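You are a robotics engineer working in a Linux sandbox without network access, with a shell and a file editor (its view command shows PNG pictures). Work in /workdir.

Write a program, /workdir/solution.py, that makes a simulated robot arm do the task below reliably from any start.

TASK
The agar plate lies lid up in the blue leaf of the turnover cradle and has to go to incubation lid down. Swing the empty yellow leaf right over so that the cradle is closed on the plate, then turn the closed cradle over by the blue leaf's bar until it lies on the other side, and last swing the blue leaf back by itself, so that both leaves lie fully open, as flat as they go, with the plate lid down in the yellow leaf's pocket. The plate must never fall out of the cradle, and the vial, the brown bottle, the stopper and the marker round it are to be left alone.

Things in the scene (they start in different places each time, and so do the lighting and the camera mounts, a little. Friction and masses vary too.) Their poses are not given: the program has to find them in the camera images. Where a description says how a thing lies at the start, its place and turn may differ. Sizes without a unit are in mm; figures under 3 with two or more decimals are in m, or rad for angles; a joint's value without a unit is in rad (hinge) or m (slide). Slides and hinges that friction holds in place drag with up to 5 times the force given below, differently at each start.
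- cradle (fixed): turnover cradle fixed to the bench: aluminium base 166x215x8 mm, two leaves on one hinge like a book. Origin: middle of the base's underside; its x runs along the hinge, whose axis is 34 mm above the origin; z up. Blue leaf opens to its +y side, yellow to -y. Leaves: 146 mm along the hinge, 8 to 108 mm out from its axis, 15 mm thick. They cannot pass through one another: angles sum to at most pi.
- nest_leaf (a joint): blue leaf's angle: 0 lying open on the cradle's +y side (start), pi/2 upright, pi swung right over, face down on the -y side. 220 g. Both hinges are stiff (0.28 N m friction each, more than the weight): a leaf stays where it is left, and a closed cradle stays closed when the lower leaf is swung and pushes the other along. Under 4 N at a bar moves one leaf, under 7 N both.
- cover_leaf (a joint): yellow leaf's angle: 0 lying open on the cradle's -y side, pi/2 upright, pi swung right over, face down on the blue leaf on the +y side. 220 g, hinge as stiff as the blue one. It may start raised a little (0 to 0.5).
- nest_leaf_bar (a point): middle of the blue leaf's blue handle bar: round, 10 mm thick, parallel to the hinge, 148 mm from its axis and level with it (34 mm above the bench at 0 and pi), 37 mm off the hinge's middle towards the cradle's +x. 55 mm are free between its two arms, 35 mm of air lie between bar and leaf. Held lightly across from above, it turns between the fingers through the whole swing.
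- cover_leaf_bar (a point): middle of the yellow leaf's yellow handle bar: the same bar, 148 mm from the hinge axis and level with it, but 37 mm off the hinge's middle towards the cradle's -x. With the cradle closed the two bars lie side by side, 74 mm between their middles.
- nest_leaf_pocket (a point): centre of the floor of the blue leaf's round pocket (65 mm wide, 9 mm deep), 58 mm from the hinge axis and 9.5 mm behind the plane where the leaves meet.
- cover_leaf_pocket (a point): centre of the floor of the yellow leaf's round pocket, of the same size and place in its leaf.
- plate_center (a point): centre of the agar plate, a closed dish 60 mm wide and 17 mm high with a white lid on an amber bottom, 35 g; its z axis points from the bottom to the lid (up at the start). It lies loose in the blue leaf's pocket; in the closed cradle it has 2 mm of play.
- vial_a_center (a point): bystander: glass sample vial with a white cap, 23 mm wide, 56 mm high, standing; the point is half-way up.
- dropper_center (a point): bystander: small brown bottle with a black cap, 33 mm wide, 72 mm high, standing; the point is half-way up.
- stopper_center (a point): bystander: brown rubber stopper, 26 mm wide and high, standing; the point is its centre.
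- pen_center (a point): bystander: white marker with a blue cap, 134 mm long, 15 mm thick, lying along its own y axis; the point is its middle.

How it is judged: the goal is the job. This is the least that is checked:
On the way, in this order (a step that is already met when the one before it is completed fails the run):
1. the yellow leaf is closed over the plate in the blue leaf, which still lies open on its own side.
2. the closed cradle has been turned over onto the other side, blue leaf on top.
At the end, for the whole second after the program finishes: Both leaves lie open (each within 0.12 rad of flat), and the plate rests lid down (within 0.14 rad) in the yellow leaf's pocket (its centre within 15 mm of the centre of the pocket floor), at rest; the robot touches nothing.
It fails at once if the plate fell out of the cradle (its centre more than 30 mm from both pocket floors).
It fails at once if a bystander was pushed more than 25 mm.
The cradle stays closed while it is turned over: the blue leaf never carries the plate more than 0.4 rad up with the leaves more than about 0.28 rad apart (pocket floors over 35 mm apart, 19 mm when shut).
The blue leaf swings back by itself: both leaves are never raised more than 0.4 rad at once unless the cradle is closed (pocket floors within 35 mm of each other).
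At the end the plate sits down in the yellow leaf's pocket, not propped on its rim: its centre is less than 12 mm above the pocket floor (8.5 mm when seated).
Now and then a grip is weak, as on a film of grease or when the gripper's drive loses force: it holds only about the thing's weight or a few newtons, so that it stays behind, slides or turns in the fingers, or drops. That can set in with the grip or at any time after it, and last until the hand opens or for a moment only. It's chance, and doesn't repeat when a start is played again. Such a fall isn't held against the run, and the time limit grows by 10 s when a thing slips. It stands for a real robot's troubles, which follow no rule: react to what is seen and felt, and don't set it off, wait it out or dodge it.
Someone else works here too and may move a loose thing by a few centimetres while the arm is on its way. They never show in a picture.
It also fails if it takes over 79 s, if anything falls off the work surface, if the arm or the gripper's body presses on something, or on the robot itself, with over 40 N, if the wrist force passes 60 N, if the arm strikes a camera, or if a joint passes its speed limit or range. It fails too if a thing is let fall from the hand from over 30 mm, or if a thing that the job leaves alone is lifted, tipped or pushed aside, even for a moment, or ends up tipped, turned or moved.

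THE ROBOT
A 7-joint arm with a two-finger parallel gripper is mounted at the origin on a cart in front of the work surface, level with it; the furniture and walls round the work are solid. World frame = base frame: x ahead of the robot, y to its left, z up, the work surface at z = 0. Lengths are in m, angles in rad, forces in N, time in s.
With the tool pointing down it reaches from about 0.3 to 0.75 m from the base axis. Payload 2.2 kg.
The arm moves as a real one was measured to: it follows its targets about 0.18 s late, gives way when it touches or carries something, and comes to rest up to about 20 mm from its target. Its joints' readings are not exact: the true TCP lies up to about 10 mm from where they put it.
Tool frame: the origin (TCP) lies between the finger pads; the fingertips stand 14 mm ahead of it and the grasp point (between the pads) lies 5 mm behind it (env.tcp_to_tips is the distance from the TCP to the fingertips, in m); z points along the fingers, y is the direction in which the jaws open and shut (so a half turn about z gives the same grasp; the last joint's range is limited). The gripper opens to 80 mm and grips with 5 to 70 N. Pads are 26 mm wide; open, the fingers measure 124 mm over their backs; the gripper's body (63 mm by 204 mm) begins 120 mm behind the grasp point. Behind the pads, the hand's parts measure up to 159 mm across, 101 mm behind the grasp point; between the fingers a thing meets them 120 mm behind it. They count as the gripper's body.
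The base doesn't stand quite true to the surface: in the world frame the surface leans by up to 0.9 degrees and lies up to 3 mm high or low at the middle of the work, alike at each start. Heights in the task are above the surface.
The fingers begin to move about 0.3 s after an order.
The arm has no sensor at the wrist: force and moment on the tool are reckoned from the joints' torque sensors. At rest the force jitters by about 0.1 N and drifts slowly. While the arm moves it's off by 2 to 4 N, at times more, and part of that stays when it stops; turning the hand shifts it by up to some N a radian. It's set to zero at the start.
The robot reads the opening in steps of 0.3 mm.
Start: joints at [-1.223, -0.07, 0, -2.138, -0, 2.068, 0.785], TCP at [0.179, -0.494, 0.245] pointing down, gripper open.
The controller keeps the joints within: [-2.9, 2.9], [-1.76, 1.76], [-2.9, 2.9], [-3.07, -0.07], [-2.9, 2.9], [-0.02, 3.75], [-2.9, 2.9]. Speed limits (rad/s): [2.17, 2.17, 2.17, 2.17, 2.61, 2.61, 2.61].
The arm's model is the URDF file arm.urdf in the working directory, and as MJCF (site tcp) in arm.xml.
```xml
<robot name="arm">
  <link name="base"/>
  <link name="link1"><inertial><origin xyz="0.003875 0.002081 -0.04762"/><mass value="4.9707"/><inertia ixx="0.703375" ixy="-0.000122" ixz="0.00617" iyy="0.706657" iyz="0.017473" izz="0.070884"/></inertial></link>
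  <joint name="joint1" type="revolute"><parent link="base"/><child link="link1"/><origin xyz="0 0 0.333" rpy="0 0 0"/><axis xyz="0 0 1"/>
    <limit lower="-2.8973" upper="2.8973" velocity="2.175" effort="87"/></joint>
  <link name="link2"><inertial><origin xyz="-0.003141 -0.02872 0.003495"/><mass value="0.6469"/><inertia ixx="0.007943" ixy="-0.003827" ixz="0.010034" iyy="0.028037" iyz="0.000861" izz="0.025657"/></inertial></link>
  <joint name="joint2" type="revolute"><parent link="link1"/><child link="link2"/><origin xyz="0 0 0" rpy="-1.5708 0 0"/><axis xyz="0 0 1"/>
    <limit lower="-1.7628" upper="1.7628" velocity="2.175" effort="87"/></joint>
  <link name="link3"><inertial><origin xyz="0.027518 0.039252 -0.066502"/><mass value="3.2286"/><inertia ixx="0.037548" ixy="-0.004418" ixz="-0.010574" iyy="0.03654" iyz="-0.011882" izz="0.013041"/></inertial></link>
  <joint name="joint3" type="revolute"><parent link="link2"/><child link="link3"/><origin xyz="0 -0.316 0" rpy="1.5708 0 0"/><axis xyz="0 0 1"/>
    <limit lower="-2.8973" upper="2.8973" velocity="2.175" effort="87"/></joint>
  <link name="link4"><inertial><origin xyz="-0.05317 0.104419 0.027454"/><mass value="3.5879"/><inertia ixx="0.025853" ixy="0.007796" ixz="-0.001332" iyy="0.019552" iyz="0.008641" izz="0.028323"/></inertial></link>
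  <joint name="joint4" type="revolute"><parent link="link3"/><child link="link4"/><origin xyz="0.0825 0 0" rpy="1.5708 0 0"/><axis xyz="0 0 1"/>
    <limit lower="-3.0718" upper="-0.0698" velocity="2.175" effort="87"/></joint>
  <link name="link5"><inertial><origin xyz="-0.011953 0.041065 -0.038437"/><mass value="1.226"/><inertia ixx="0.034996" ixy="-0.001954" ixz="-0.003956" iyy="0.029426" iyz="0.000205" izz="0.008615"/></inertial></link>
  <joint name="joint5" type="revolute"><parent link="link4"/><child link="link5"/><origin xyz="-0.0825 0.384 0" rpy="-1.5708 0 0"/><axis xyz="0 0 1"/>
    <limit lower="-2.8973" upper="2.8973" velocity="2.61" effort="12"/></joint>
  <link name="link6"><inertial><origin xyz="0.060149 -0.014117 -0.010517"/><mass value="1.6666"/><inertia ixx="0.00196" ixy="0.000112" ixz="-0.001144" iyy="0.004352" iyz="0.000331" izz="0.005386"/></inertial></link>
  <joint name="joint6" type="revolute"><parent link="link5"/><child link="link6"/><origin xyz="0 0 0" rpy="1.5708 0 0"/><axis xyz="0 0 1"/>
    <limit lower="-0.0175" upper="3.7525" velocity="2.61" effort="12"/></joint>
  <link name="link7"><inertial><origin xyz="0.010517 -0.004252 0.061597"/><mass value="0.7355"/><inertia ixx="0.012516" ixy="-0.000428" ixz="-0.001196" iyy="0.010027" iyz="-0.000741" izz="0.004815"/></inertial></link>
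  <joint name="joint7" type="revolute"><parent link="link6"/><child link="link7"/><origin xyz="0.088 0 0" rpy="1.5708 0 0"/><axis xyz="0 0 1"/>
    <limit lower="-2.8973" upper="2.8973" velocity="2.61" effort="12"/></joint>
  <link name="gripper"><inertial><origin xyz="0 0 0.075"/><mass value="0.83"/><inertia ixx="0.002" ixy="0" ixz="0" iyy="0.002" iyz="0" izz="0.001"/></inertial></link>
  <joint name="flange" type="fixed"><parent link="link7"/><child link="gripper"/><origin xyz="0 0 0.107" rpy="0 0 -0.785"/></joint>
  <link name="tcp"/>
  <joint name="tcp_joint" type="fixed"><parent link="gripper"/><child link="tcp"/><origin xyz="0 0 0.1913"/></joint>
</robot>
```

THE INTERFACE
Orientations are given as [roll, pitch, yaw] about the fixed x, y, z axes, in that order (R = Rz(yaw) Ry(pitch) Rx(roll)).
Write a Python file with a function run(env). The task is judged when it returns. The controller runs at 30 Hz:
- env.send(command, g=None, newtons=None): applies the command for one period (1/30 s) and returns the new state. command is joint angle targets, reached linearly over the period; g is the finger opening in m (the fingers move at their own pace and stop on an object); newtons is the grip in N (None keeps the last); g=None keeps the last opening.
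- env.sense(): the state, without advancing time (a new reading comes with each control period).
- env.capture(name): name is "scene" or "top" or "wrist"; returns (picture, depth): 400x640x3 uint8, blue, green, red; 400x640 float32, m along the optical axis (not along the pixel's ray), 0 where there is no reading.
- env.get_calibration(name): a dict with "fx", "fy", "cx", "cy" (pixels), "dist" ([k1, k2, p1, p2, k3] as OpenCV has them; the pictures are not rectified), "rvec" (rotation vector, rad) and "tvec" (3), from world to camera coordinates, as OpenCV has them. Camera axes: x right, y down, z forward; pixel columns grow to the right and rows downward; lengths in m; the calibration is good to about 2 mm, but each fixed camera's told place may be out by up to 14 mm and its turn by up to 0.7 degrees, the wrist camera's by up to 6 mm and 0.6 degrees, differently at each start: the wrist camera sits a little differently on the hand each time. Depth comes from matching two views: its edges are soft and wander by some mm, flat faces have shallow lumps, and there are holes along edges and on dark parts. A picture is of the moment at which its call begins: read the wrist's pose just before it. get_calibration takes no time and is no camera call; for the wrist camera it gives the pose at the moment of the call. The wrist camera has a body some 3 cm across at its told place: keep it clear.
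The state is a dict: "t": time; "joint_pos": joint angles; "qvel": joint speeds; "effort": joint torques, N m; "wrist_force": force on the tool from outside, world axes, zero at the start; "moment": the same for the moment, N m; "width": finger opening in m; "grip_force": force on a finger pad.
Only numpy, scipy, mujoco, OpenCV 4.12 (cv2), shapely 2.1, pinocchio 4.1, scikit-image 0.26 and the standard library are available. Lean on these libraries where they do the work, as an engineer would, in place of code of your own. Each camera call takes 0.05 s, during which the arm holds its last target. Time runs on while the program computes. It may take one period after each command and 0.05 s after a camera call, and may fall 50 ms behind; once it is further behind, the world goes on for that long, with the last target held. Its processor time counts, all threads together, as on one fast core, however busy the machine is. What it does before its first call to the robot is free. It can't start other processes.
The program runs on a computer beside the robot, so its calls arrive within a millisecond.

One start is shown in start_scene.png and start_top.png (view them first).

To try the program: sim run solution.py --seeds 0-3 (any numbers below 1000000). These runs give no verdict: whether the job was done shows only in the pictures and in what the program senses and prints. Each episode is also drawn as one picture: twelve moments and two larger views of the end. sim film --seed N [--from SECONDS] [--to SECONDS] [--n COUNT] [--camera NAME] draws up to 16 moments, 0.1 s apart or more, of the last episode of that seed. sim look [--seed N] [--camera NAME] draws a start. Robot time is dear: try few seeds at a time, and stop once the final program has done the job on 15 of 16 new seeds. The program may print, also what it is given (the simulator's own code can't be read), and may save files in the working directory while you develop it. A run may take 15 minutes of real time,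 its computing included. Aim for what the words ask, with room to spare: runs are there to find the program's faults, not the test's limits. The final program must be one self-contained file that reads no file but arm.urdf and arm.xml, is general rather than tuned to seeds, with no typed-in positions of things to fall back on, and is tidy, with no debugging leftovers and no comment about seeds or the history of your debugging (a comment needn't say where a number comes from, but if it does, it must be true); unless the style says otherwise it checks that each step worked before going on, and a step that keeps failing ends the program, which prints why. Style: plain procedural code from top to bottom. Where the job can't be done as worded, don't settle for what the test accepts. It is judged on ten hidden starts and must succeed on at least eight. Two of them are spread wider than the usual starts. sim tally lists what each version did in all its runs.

View /workdir/start_scene.png

View /workdir/start_top.png

```bash
cd /workdir; ls -la; cat arm.xml; sim --help; nproc
```

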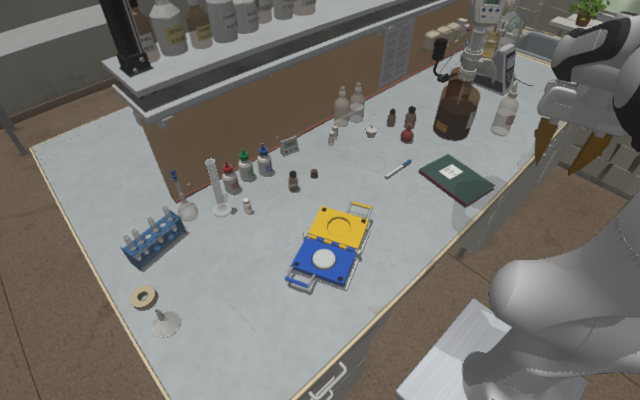

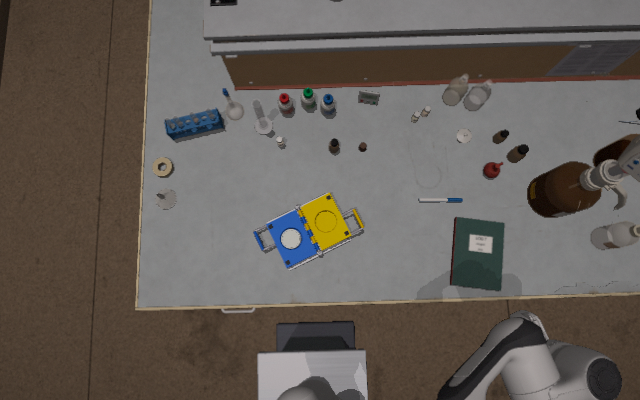

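```text
total 668
drwxr-xr-x  3 agent agent   4096 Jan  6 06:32 .
drwxr-xr-x 23 root  root    4096 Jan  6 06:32 ..
-rw-r--r--  1 agent agent   3568 Jan  1  1970 arm.urdf
-rw-r--r--  1 agent agent   2537 Jan  1  1970 arm.xml
drwxr-xr-x  2 agent agent   4096 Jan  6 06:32 pics
-rw-r--r--  1 agent agent 326164 Jan  1  1970 start_scene.png
-rw-r--r--  1 agent agent 335666 Jan  1  1970 start_top.png
<mujoco model="arm">
  <compiler angle="radian" eulerseq="XYZ"/>
  <worldbody>
    <body name="link1" pos="0 0 0.333" euler="0 0 0">
      <joint name="joint1" axis="0 0 1" range="-2.8973 2.8973" armature="0.14"/>
      <inertial pos="0.003875 0.002081 -0.04762" mass="4.9707" fullinertia="0.703375 0.706657 0.070884 -0.000122 0.00617 0.017473"/>
      <body name="link2" pos="0 0 0" euler="-1.5708 0 0">
        <joint name="joint2" axis="0 0 1" range="-1.7628 1.7628" armature="0.252"/>
        <inertial pos="-0.003141 -0.02872 0.003495" mass="0.6469" fullinertia="0.007943 0.028037 0.025657 -0.003827 0.010034 0.000861"/>
        <body name="link3" pos="0 -0.316 0" euler="1.5708 0 0">
          <joint name="joint3" axis="0 0 1" range="-2.8973 2.8973" armature="0.127"/>
          <inertial pos="0.027518 0.039252 -0.066502" mass="3.2286" fullinertia="0.037548 0.03654 0.013041 -0.004418 -0.010574 -0.011882"/>
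          <body name="link4" pos="0.0825 0 0" euler="1.5708 0 0">
            <joint name="joint4" axis="0 0 1" range="-3.0718 -0.0698" armature="0.0602"/>
            <inertial pos="-0.05317 0.104419 0.027454" mass="3.5879" fullinertia="0.025853 0.019552 0.028323 0.007796 -0.001332 0.008641"/>
            <body name="link5" pos="-0.0825 0.384 0" euler="-1.5708 0 0">
              <joint name="joint5" axis="0 0 1" range="-2.8973 2.8973" armature="0.0346"/>
              <inertial pos="-0.011953 0.041065 -0.038437" mass="1.226" fullinertia="0.034996 0.029426 0.008615 -0.001954 -0.003956 0.000205"/>
              <body name="link6" pos="0 0 0" euler="1.5708 0 0">
                <joint name="joint6" axis="0 0 1" range="-0.0175 3.7525" armature="0.0386"/>
                <inertial pos="0.060149 -0.014117 -0.010517" mass="1.6666" fullinertia="0.00196 0.004352 0.005386 0.000112 -0.001144 0.000331"/>
                <body name="link7" pos="0.088 0 0" euler="1.5708 0 0">
                  <joint name="joint7" axis="0 0 1" range="-2.8973 2.8973" armature="0.025"/>
                  <inertial pos="0.010517 -0.004252 0.061597" mass="0.7355" fullinertia="0.012516 0.010027 0.004815 -0.000428 -0.001196 -0.000741"/>
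                  <body name="gripper" pos="0 0 0.107" euler="0 0 -0.785">
                    <inertial pos="0 0 0.075" mass="0.83" diaginertia="0.002 0.002 0.001"/>
                    <site name="tcp" pos="0 0 0.1913"/>
                  </body>
                </body>
              </body>
            </body>
          </body>
        </body>
      </body>
    </body>
  </worldbody>
</mujoco>usage: sim [-h] {run,look,film,tally} ...

positional arguments:
  {run,look,film,tally}

options:
  -h, --help            show this help message and exit
4
```

```bash
cd /workdir; sim run --help; sim look --help; sim film --help; for s in 1 2 3 4 5 6; do sim look --seed $s --camera top; done; ls pics
```

```text
usage: sim run [-h] [--seeds SEEDS] [--film] program

positional arguments:
  program

options:
  -h, --help     show this help message and exit
  --seeds SEEDS
  --film
usage: sim look [-h] [--seed SEED] [--camera CAMERA]

options:
  -h, --help       show this help message and exit
  --seed SEED
  --camera CAMERA
usage: sim film [-h] [--seed SEED] [--from START] [--to STOP] [--n N]
                [--camera CAMERA]

options:
  -h, --help       show this help message and exit
  --seed SEED
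  --from START
  --to STOP
  --n N
  --camera CAMERA
picture: /workdir/pics/look_1.png
picture: /workdir/pics/look_2.png
picture: /workdir/pics/look_3.png
picture: /workdir/pics/look_4.png
picture: /workdir/pics/look_5.png
picture: /workdir/pics/look_6.png
look_1.png
look_2.png
look_3.png
look_4.png
look_5.png
look_6.png
```

```bash
cd /workdir; python3 -c "
import cv2,numpy as np
ims=[cv2.imread(f'pics/look_{i}.png') for i in range(1,7)]
print(ims[0].shape)
cv2.imwrite('pics/m.png',np.vstack([np.hstack(ims[i:i+2]) for i in (0,2,4)]))"
```

View /workdir/pics/m.png

```text
(400, 640, 3)
```

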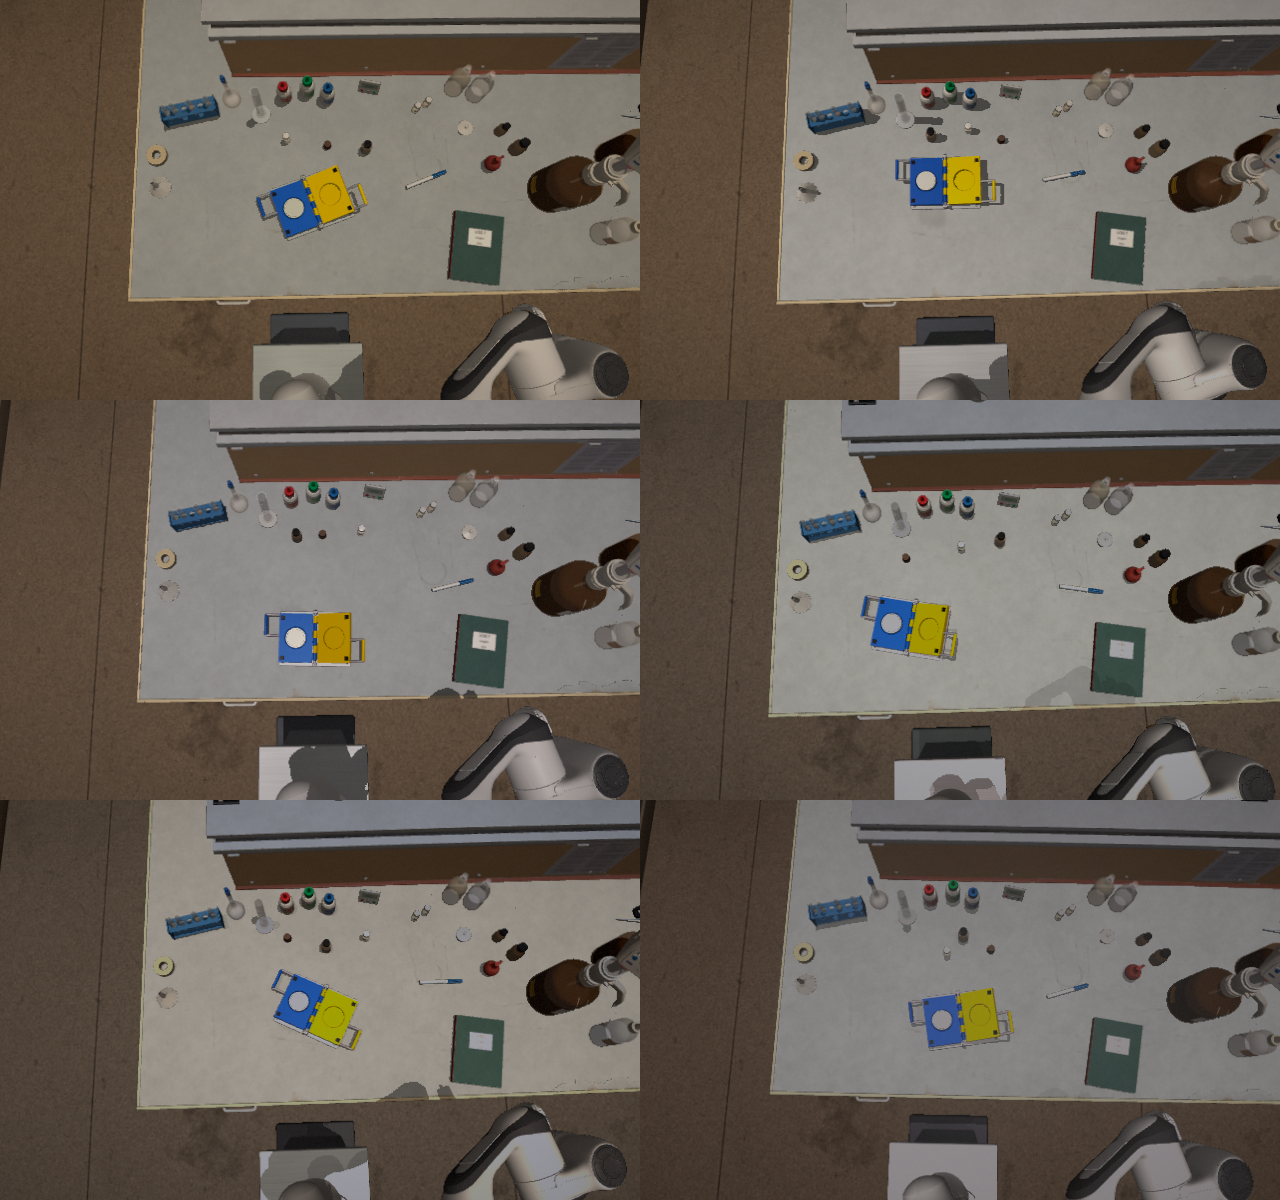

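```bash
cd /workdir; mkdir -p data; cat > ex1.py <<'E'
import numpy as np, mujoco, cv2, pickle, os, time
from scipy.spatial.transform import Rotation as Rot
M=mujoco.MjModel.from_xml_path('arm.xml'); D=mujoco.MjData(M)
def fk(q):
    D.qpos[:]=q; mujoco.mj_kinematics(M,D); return D.site_xpos[0].copy(), D.site_xmat[0].reshape(3,3).copy()
QN=np.array([0,0,0,-2.2,0,2.2,0.785])
def ik(p,R,q):
    q=q.copy()
    for i in range(50):
        a,B=fk(q); mujoco.mj_comPos(M,D); J=np.zeros((6,7)); mujoco.mj_jacSite(M,D,J[:3],J[3:],0)
        e=np.r_[p-a,Rot.from_matrix(R@B.T).as_rotvec()]
        if np.abs(e).max()<1e-5: break
        J[:,2]=0
        q+=np.clip(J.T@np.linalg.solve(J@J.T+1e-5*np.eye(6),e),-.3,.3)
    return q
def down(y): return Rot.from_euler('xyz',[np.pi,0,y]).as_matrix()
def run(env):
    log=[];caps=[]
    def cap(n):
        s=env.sense(); c=env.get_calibration(n); im,d=env.capture(n); caps.append((n,s,c,im,d)); return c,im,d
    cap('scene'); cap('wrist'); c,im,d=cap('top')
    h=cv2.cvtColor(im,cv2.COLOR_BGR2HSV)
    m=((h[...,0]>18)&(h[...,0]<40)&(h[...,1]>170)&(h[...,2]>90)).astype(np.uint8)
    n,l,st,ce=cv2.connectedComponentsWithStats(m); k=1+st[1:,4].argmax()
    u,v=ce[k]; z=np.median(d[(l==k)&(d>0)])
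    R=cv2.Rodrigues(np.array(c['rvec']))[0]
    P=R.T@(np.array([(u-c['cx'])/c['fx']*z,(v-c['cy'])/c['fy']*z,z])-np.array(c['tvec']))
    print(P, os.getcwd(), globals().get('__file__'))
    q=np.array(env.sense()['joint_pos'])
    def go(p,y,T,g=None):
        nonlocal q
        q1=ik(np.array(p),down(y),q); n=int(T*30)
        for i in range(n+30):
            s=min(1,(i+1)/n); s=s**3*(10-15*s+6*s*s); c=q+(q1-q)*s
            log.append((c,env.send(c,g=g)))
        q=q1; print(np.round(fk(log[-1][1]['joint_pos'])[0]-p,4), np.round(log[-1][1]['joint_pos']-q,4),np.round(log[-1][1]['wrist_force'],2))
    go([P[0],P[1]+.05,.28],0,3); cap('wrist'); cap('top'); cap('scene')
    go([P[0]-.05,P[1]+.05,.2],0,1.5,0.03); cap('wrist')
    go([P[0],P[1]-.08,.14],0,1.5,0.01); cap('wrist')
    go([P[0],P[1]+.2,.14],0,2,0.0); cap('wrist');cap('scene')
    pickle.dump((log,caps),open(f'data/ex1_{int(P[0]*1e4)}.pk','wb'))
E
sim run ex1.py --seeds 1; ls data pics
```

```text
seed 1: ran (13.8 s)
  peaks (forces smoothed over 0.04 s; joint_speed as a share of its limit): {'wrist_N': 0.8, 'joint_speed': 0.35}
  printed:
    [ 0.57177952 -0.05315738  0.0370465 ] /workdir /workdir/ex1.py
    [-0.0008 -0.001  -0.0061] [-0.0075 -0.0089  0.0058 -0.0295  0.      0.0321  0.0055] [ 1.9   6.12 -0.32]
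    [ 0.0015 -0.0006 -0.0054] [-0.007   0.0308  0.0058  0.0284  0.     -0.0241  0.006 ] [ 1.32  5.97 -0.09]
    [-0.0073  0.0023 -0.0037] [ 0.0013 -0.0038 -0.0002 -0.0119  0.     -0.0089  0.0146] [0.49 6.28 0.68]
    [-0.0072 -0.0042 -0.003 ] [-0.0064 -0.0079  0.0024 -0.0166  0.     -0.005  -0.0235] [3.1  3.55 0.26]
seed 1 drawn, picture: /workdir/pics/film_1_1.png
1 run
data:
ex1_5717.pk

pics:
film_1_1.png
look_1.png
look_2.png
look_3.png
look_4.png
look_5.png
look_6.png
m.png
```

```bash
cd /workdir; python3 -c "
import cv2,numpy as np,pickle
np.set_printoptions(precision=4,suppress=True)
from ex1 import fk
log,caps=pickle.load(open('data/ex1_5717.pk','rb'))
print(log[0][1])
ims=[]
for n,s,c,im,d in caps:
    R=cv2.Rodrigues(np.array(c['rvec']))[0]; C=-R.T@np.array(c['tvec'])
    print(n,{k:c[k] for k in ('fx','fy','cx','cy','dist')},C)
    if n=='wrist':
        p,B=fk(s['joint_pos']); print('  in tool',B.T@(C-p),(B.T@R.T).ravel(), s['width'])
        ims.append(np.hstack([im,cv2.applyColorMap(np.clip(d/0.5*255,0,255).astype(np.uint8),cv2.COLORMAP_JET)]))
cv2.imwrite('pics/m.png',np.vstack(ims[1:]))"
```

View /workdir/pics/m.png

View /workdir/pics/film_1_1.png

```text
{'t': 0.1833, 'joint_pos': array([-1.223 , -0.0651, -0.    , -2.1378, -0.    ,  2.0679,  0.785 ]), 'qvel': array([ 0.0003, -0.0004,  0.0001,  0.    ,  0.    ,  0.    ,  0.0002]), 'effort': array([ -0.0753, -28.9678,  -0.1543,  22.9733,   0.556 ,   2.4879,
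        -0.0833]), 'wrist_force': array([-0.0428,  0.0509,  0.0277]), 'moment': array([ 0.0033, -0.0029, -0.0009]), 'grip_force': 0.0, 'width': 0.08058}
scene {'fx': 355.44726375229806, 'fy': 355.44726375229806, 'cx': 315.74172858082846, 'cy': 201.25507460313537, 'dist': array([-0.0712,  0.    ,  0.    ,  0.    ,  0.    ])} [0.1125 0.4349 0.7659]
wrist {'fx': 320.63968041315974, 'fy': 320.63968041315974, 'cx': 322.01719872168707, 'cy': 196.2715669441125, 'dist': array([-0.0426,  0.    ,  0.    ,  0.    ,  0.    ])} [ 0.2269 -0.5564  0.4143]
  in tool [ 0.0749 -0.0236 -0.1721] [-0.0009 -0.967  -0.2546  1.     -0.0008 -0.0004  0.0002 -0.2546  0.967 ] 0.08058
top {'fx': 456.5825217639017, 'fy': 456.5825217639017, 'cx': 315.72560516717044, 'cy': 192.47535756071963, 'dist': array([-0.0257,  0.    ,  0.    ,  0.    ,  0.    ])} [ 0.3429 -0.0015  1.3664]
wrist {'fx': 320.63968041315974, 'fy': 320.63968041315974, 'cx': 322.01719872168707, 'cy': 196.2715669441125, 'dist': array([-0.0426,  0.    ,  0.    ,  0.    ,  0.    ])} [0.6441 0.019  0.4468]
  in tool [ 0.0749 -0.0236 -0.1721] [-0.0009 -0.967  -0.2546  1.     -0.0008 -0.0004  0.0002 -0.2546  0.967 ] 0.08058
top {'fx': 456.5825217639017, 'fy': 456.5825217639017, 'cx': 315.72560516717044, 'cy': 192.47535756071963, 'dist': array([-0.0257,  0.    ,  0.    ,  0.    ,  0.    ])} [ 0.3429 -0.0015  1.3664]
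scene {'fx': 355.44726375229806, 'fy': 355.44726375229806, 'cx': 315.74172858082846, 'cy': 201.25507460313537, 'dist': array([-0.0712,  0.    ,  0.    ,  0.    ,  0.    ])} [0.1125 0.4349 0.7659]
wrist {'fx': 320.63968041315974, 'fy': 320.63968041315974, 'cx': 322.01719872168707, 'cy': 196.2715669441125, 'dist': array([-0.0426,  0.    ,  0.    ,  0.    ,  0.    ])} [0.6029 0.0193 0.3646]
  in tool [ 0.0749 -0.0236 -0.1721] [-0.0009 -0.967  -0.2546  1.     -0.0008 -0.0004  0.0002 -0.2546  0.967 ] 0.030019999999999998
wrist {'fx': 320.63968041315974, 'fy': 320.63968041315974, 'cx': 322.01719872168707, 'cy': 196.2715669441125, 'dist': array([-0.0426,  0.    ,  0.    ,  0.    ,  0.    ])} [ 0.6425 -0.1088  0.3072]
  in tool [ 0.0749 -0.0236 -0.1721] [-0.0009 -0.967  -0.2546  1.     -0.0008 -0.0004  0.0002 -0.2546  0.967 ] 0.010112
wrist {'fx': 320.63968041315974, 'fy': 320.63968041315974, 'cx': 322.01719872168707, 'cy': 196.2715669441125, 'dist': array([-0.0426,  0.    ,  0.    ,  0.    ,  0.    ])} [0.6414 0.1682 0.308 ]
  in tool [ 0.0749 -0.0236 -0.1721] [-0.0009 -0.967  -0.2546  1.     -0.0008 -0.0004  0.0002 -0.2546  0.967 ] 0.000316
scene {'fx': 355.44726375229806, 'fy': 355.44726375229806, 'cx': 315.74172858082846, 'cy': 201.25507460313537, 'dist': array([-0.0712,  0.    ,  0.    ,  0.    ,  0.    ])} [0.1125 0.4349 0.7659]
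```

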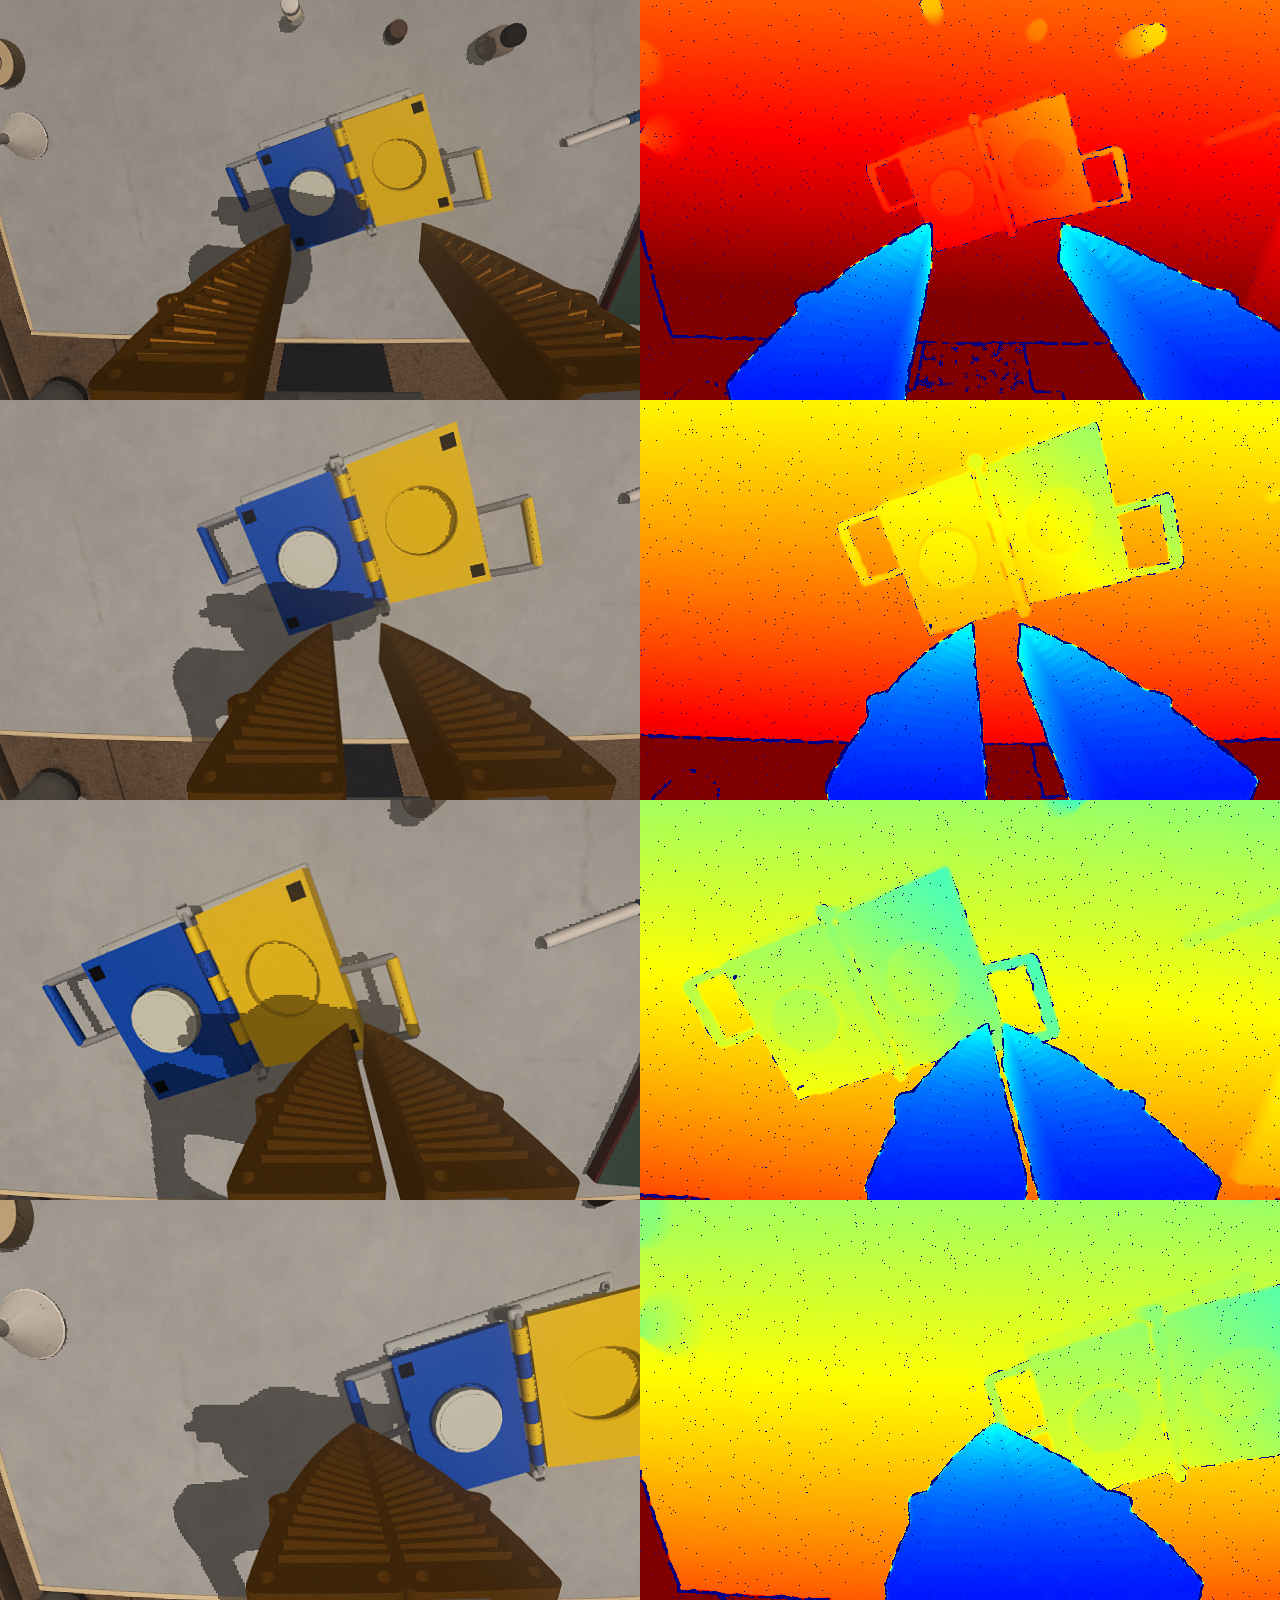

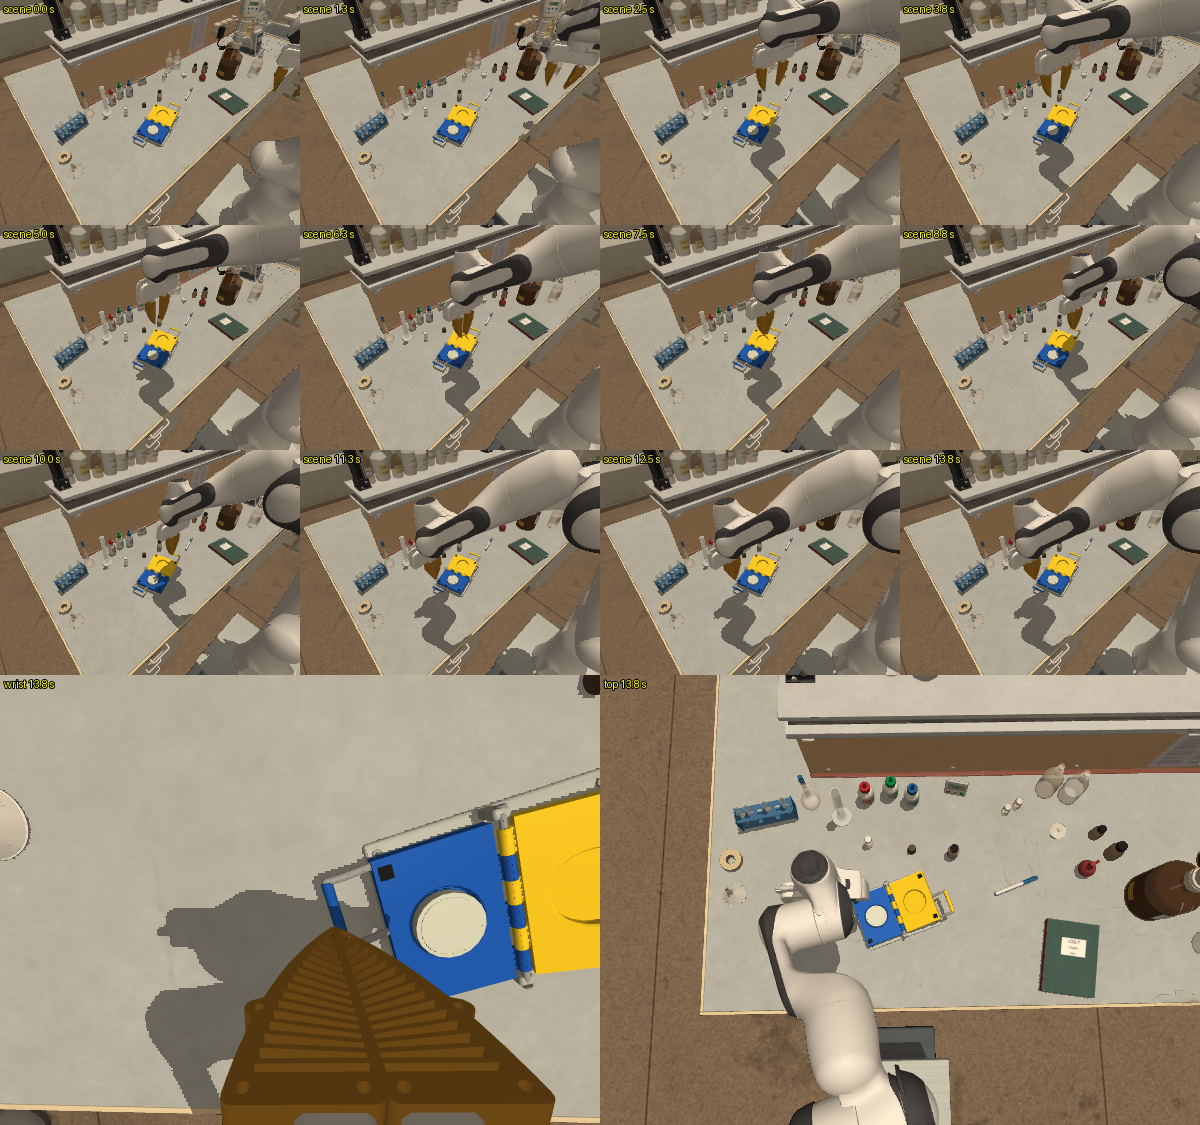

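```bash
cd /workdir; cat > an1.py <<'E'
import cv2,numpy as np,pickle
np.set_printoptions(precision=4,suppress=True,linewidth=150)
from ex1 import fk
log,caps=pickle.load(open('data/ex1_5717.pk','rb'))
def cloud(c,d):
    v,u=np.mgrid[:400,:640]; K=np.array([[c['fx'],0,c['cx']],[0,c['fy'],c['cy']],[0,0,1]])
    xy=cv2.undistortPoints(np.stack([u,v],-1).reshape(-1,1,2).astype(np.float32),K,np.array(c['dist'])).reshape(400,640,2)
    P=np.dstack([xy*d[...,None],d]); R=cv2.Rodrigues(np.array(c['rvec']))[0]
    return (P-np.array(c['tvec']))@R
out=[]
for n,s,c,im,d in caps[2:]:
    P=cloud(c,d); h=cv2.cvtColor(im,cv2.COLOR_BGR2HSV)
    m=(d>0)&(np.abs(P[...,2])<.02)&(P[...,0]>.33)&(P[...,0]<.75)&(np.abs(P[...,1])<.3)&(h[...,1]<50)
    Q=P[m]; 
    for i in range(4):
        A=np.c_[Q[:,0]-.55,Q[:,1],np.ones(len(Q))]; w=np.linalg.lstsq(A,Q[:,2],rcond=None)[0]; r=Q[:,2]-A@w; Q=Q[np.abs(r)<2.5*r.std()]
    print(n,w,r.std())
    if n=='wrist':
        p,B=fk(s['joint_pos']); T=(P-p)@B; m=(d>0)&(d<.2)&(h[...,1]>150)&(h[...,0]<22)&(T[...,2]<.03)
        m=cv2.erode(m.astype(np.uint8),np.ones((3,3)))>0
        T=T[m]; print('width',s['width'],'ztip',np.percentile(T[:,2],99.9))
        if s['width']>.02:
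          for z in np.arange(.015,-.08,-.01):
            k=T[np.abs(T[:,2]-z)<.002]
            for sg in (-1,1):
                a=k[k[:,1]*sg>0]
                if len(a)>3: print('   z%.3f'%z,'y',np.percentile(a[:,1],[2,98]),'x',np.percentile(a[:,0],[2,50,98]),end='')
            print()
    # ortho view
    m=(d>0)&(P[...,2]<.13)&(P[...,2]>.015); Q=P[m]; o=np.zeros((500,800,3),np.uint8)
    a=((.68-Q[:,0])*2000).astype(int); b=((.2-Q[:,1])*2000).astype(int); k=(a>=0)&(a<499)&(b>=0)&(b<799)
    for i in (0,1):
      for j in (0,1): o[a[k]+i,b[k]+j]=im[m][k]
    out.append(o)
cv2.imwrite('pics/m.png',np.vstack([np.hstack([out[0],out[1]]),np.hstack([out[4],out[5]])]))
E
python3 an1.py
```

View /workdir/pics/m.png

```text
top [ 0.0063  0.0003 -0.0074] 0.0031721627313734506
wrist [ 0.0173 -0.0159  0.0033] 0.000831421527915316
width 0.08058 ztip 0.0029905356342112424

   z0.005 y [-0.0479 -0.0437] x [0.0072 0.0091 0.0096]   z0.005 y [0.0371 0.0421] x [0.0079 0.0088 0.0093]
   z-0.005 y [-0.0516 -0.0428] x [-0.009   0.0075  0.0097]   z-0.005 y [0.0378 0.0455] x [0.0062 0.0088 0.0097]
   z-0.015 y [-0.057 -0.043] x [-0.0063  0.0075  0.0095]   z-0.015 y [0.037 0.049] x [0.005  0.0091 0.0101]
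   z-0.025 y [-0.0628 -0.0429] x [-0.0044  0.0078  0.0097]   z-0.025 y [0.0373 0.0545] x [0.004  0.0089 0.0104]
   z-0.035 y [-0.066  -0.0429] x [-0.0089  0.0082  0.01  ]   z-0.035 y [0.0374 0.0587] x [0.0043 0.0082 0.0103]
   z-0.045 y [-0.0695 -0.043 ] x [-0.009   0.0087  0.0102]   z-0.045 y [0.0371 0.0629] x [-0.0097  0.0084  0.0102]
   z-0.055 y [-0.072  -0.0429] x [-0.0103  0.009   0.0105]   z-0.055 y [0.0366 0.0657] x [-0.012   0.0087  0.0104]
   z-0.065 y [-0.0755 -0.0429] x [-0.0097  0.0091  0.0103]   z-0.065 y [0.0364 0.0694] x [-0.0118  0.0084  0.0104]
   z-0.075 y [-0.0802 -0.0429] x [-0.007   0.0092  0.0104]   z-0.075 y [0.0365 0.073 ] x [-0.013   0.0087  0.0106]
top [ 0.007  -0.0003 -0.0074] 0.0031310027795106873
scene [ 0.0094 -0.0003 -0.0144] 0.001789046447912879
wrist [ 0.0172 -0.015   0.0035] 0.0007490307330154499
width 0.030019999999999998 ztip 0.0025015714372325776

   z0.005 y [-0.0225 -0.0191] x [0.0054 0.0074 0.0092]
   z-0.005 y [-0.0265 -0.0194] x [0.0059 0.0081 0.0097]   z-0.005 y [0.0172 0.0198] x [0.005  0.0089 0.0098]
   z-0.015 y [-0.033 -0.019] x [0.0066 0.0084 0.0094]   z-0.015 y [0.0121 0.0223] x [-0.0007  0.0063  0.0093]
   z-0.025 y [-0.0361 -0.0192] x [0.0068 0.0086 0.0101]   z-0.025 y [0.0132 0.0286] x [0.0055 0.0078 0.01  ]
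   z-0.035 y [-0.0409 -0.0195] x [0.0071 0.0087 0.0102]   z-0.035 y [0.0112 0.0312] x [-0.0106  0.0077  0.0103]
   z-0.045 y [-0.0442 -0.0198] x [0.0073 0.0091 0.0101]   z-0.045 y [0.0111 0.0342] x [-0.0131  0.008   0.0105]
   z-0.055 y [-0.0476 -0.0196] x [0.0077 0.0093 0.0103]   z-0.055 y [0.0113 0.0368] x [-0.0126  0.0082  0.0104]
   z-0.065 y [-0.0506 -0.0196] x [0.0078 0.0095 0.0106]   z-0.065 y [0.0114 0.0388] x [-0.0122  0.0085  0.0102]
   z-0.075 y [-0.0553 -0.0195] x [0.0074 0.0094 0.0104]   z-0.075 y [0.0114 0.0426] x [-0.0122  0.0089  0.0105]
wrist [ 0.0154 -0.0168  0.0025] 0.000689870932180256
width 0.010112 ztip 0.004222412693347592
wrist [ 0.0191 -0.0112  0.0038] 0.0006993671685135474
width 0.000316 ztip 0.0054519392295460855
scene [ 0.0097  0.     -0.0145] 0.0017370721903012573
```

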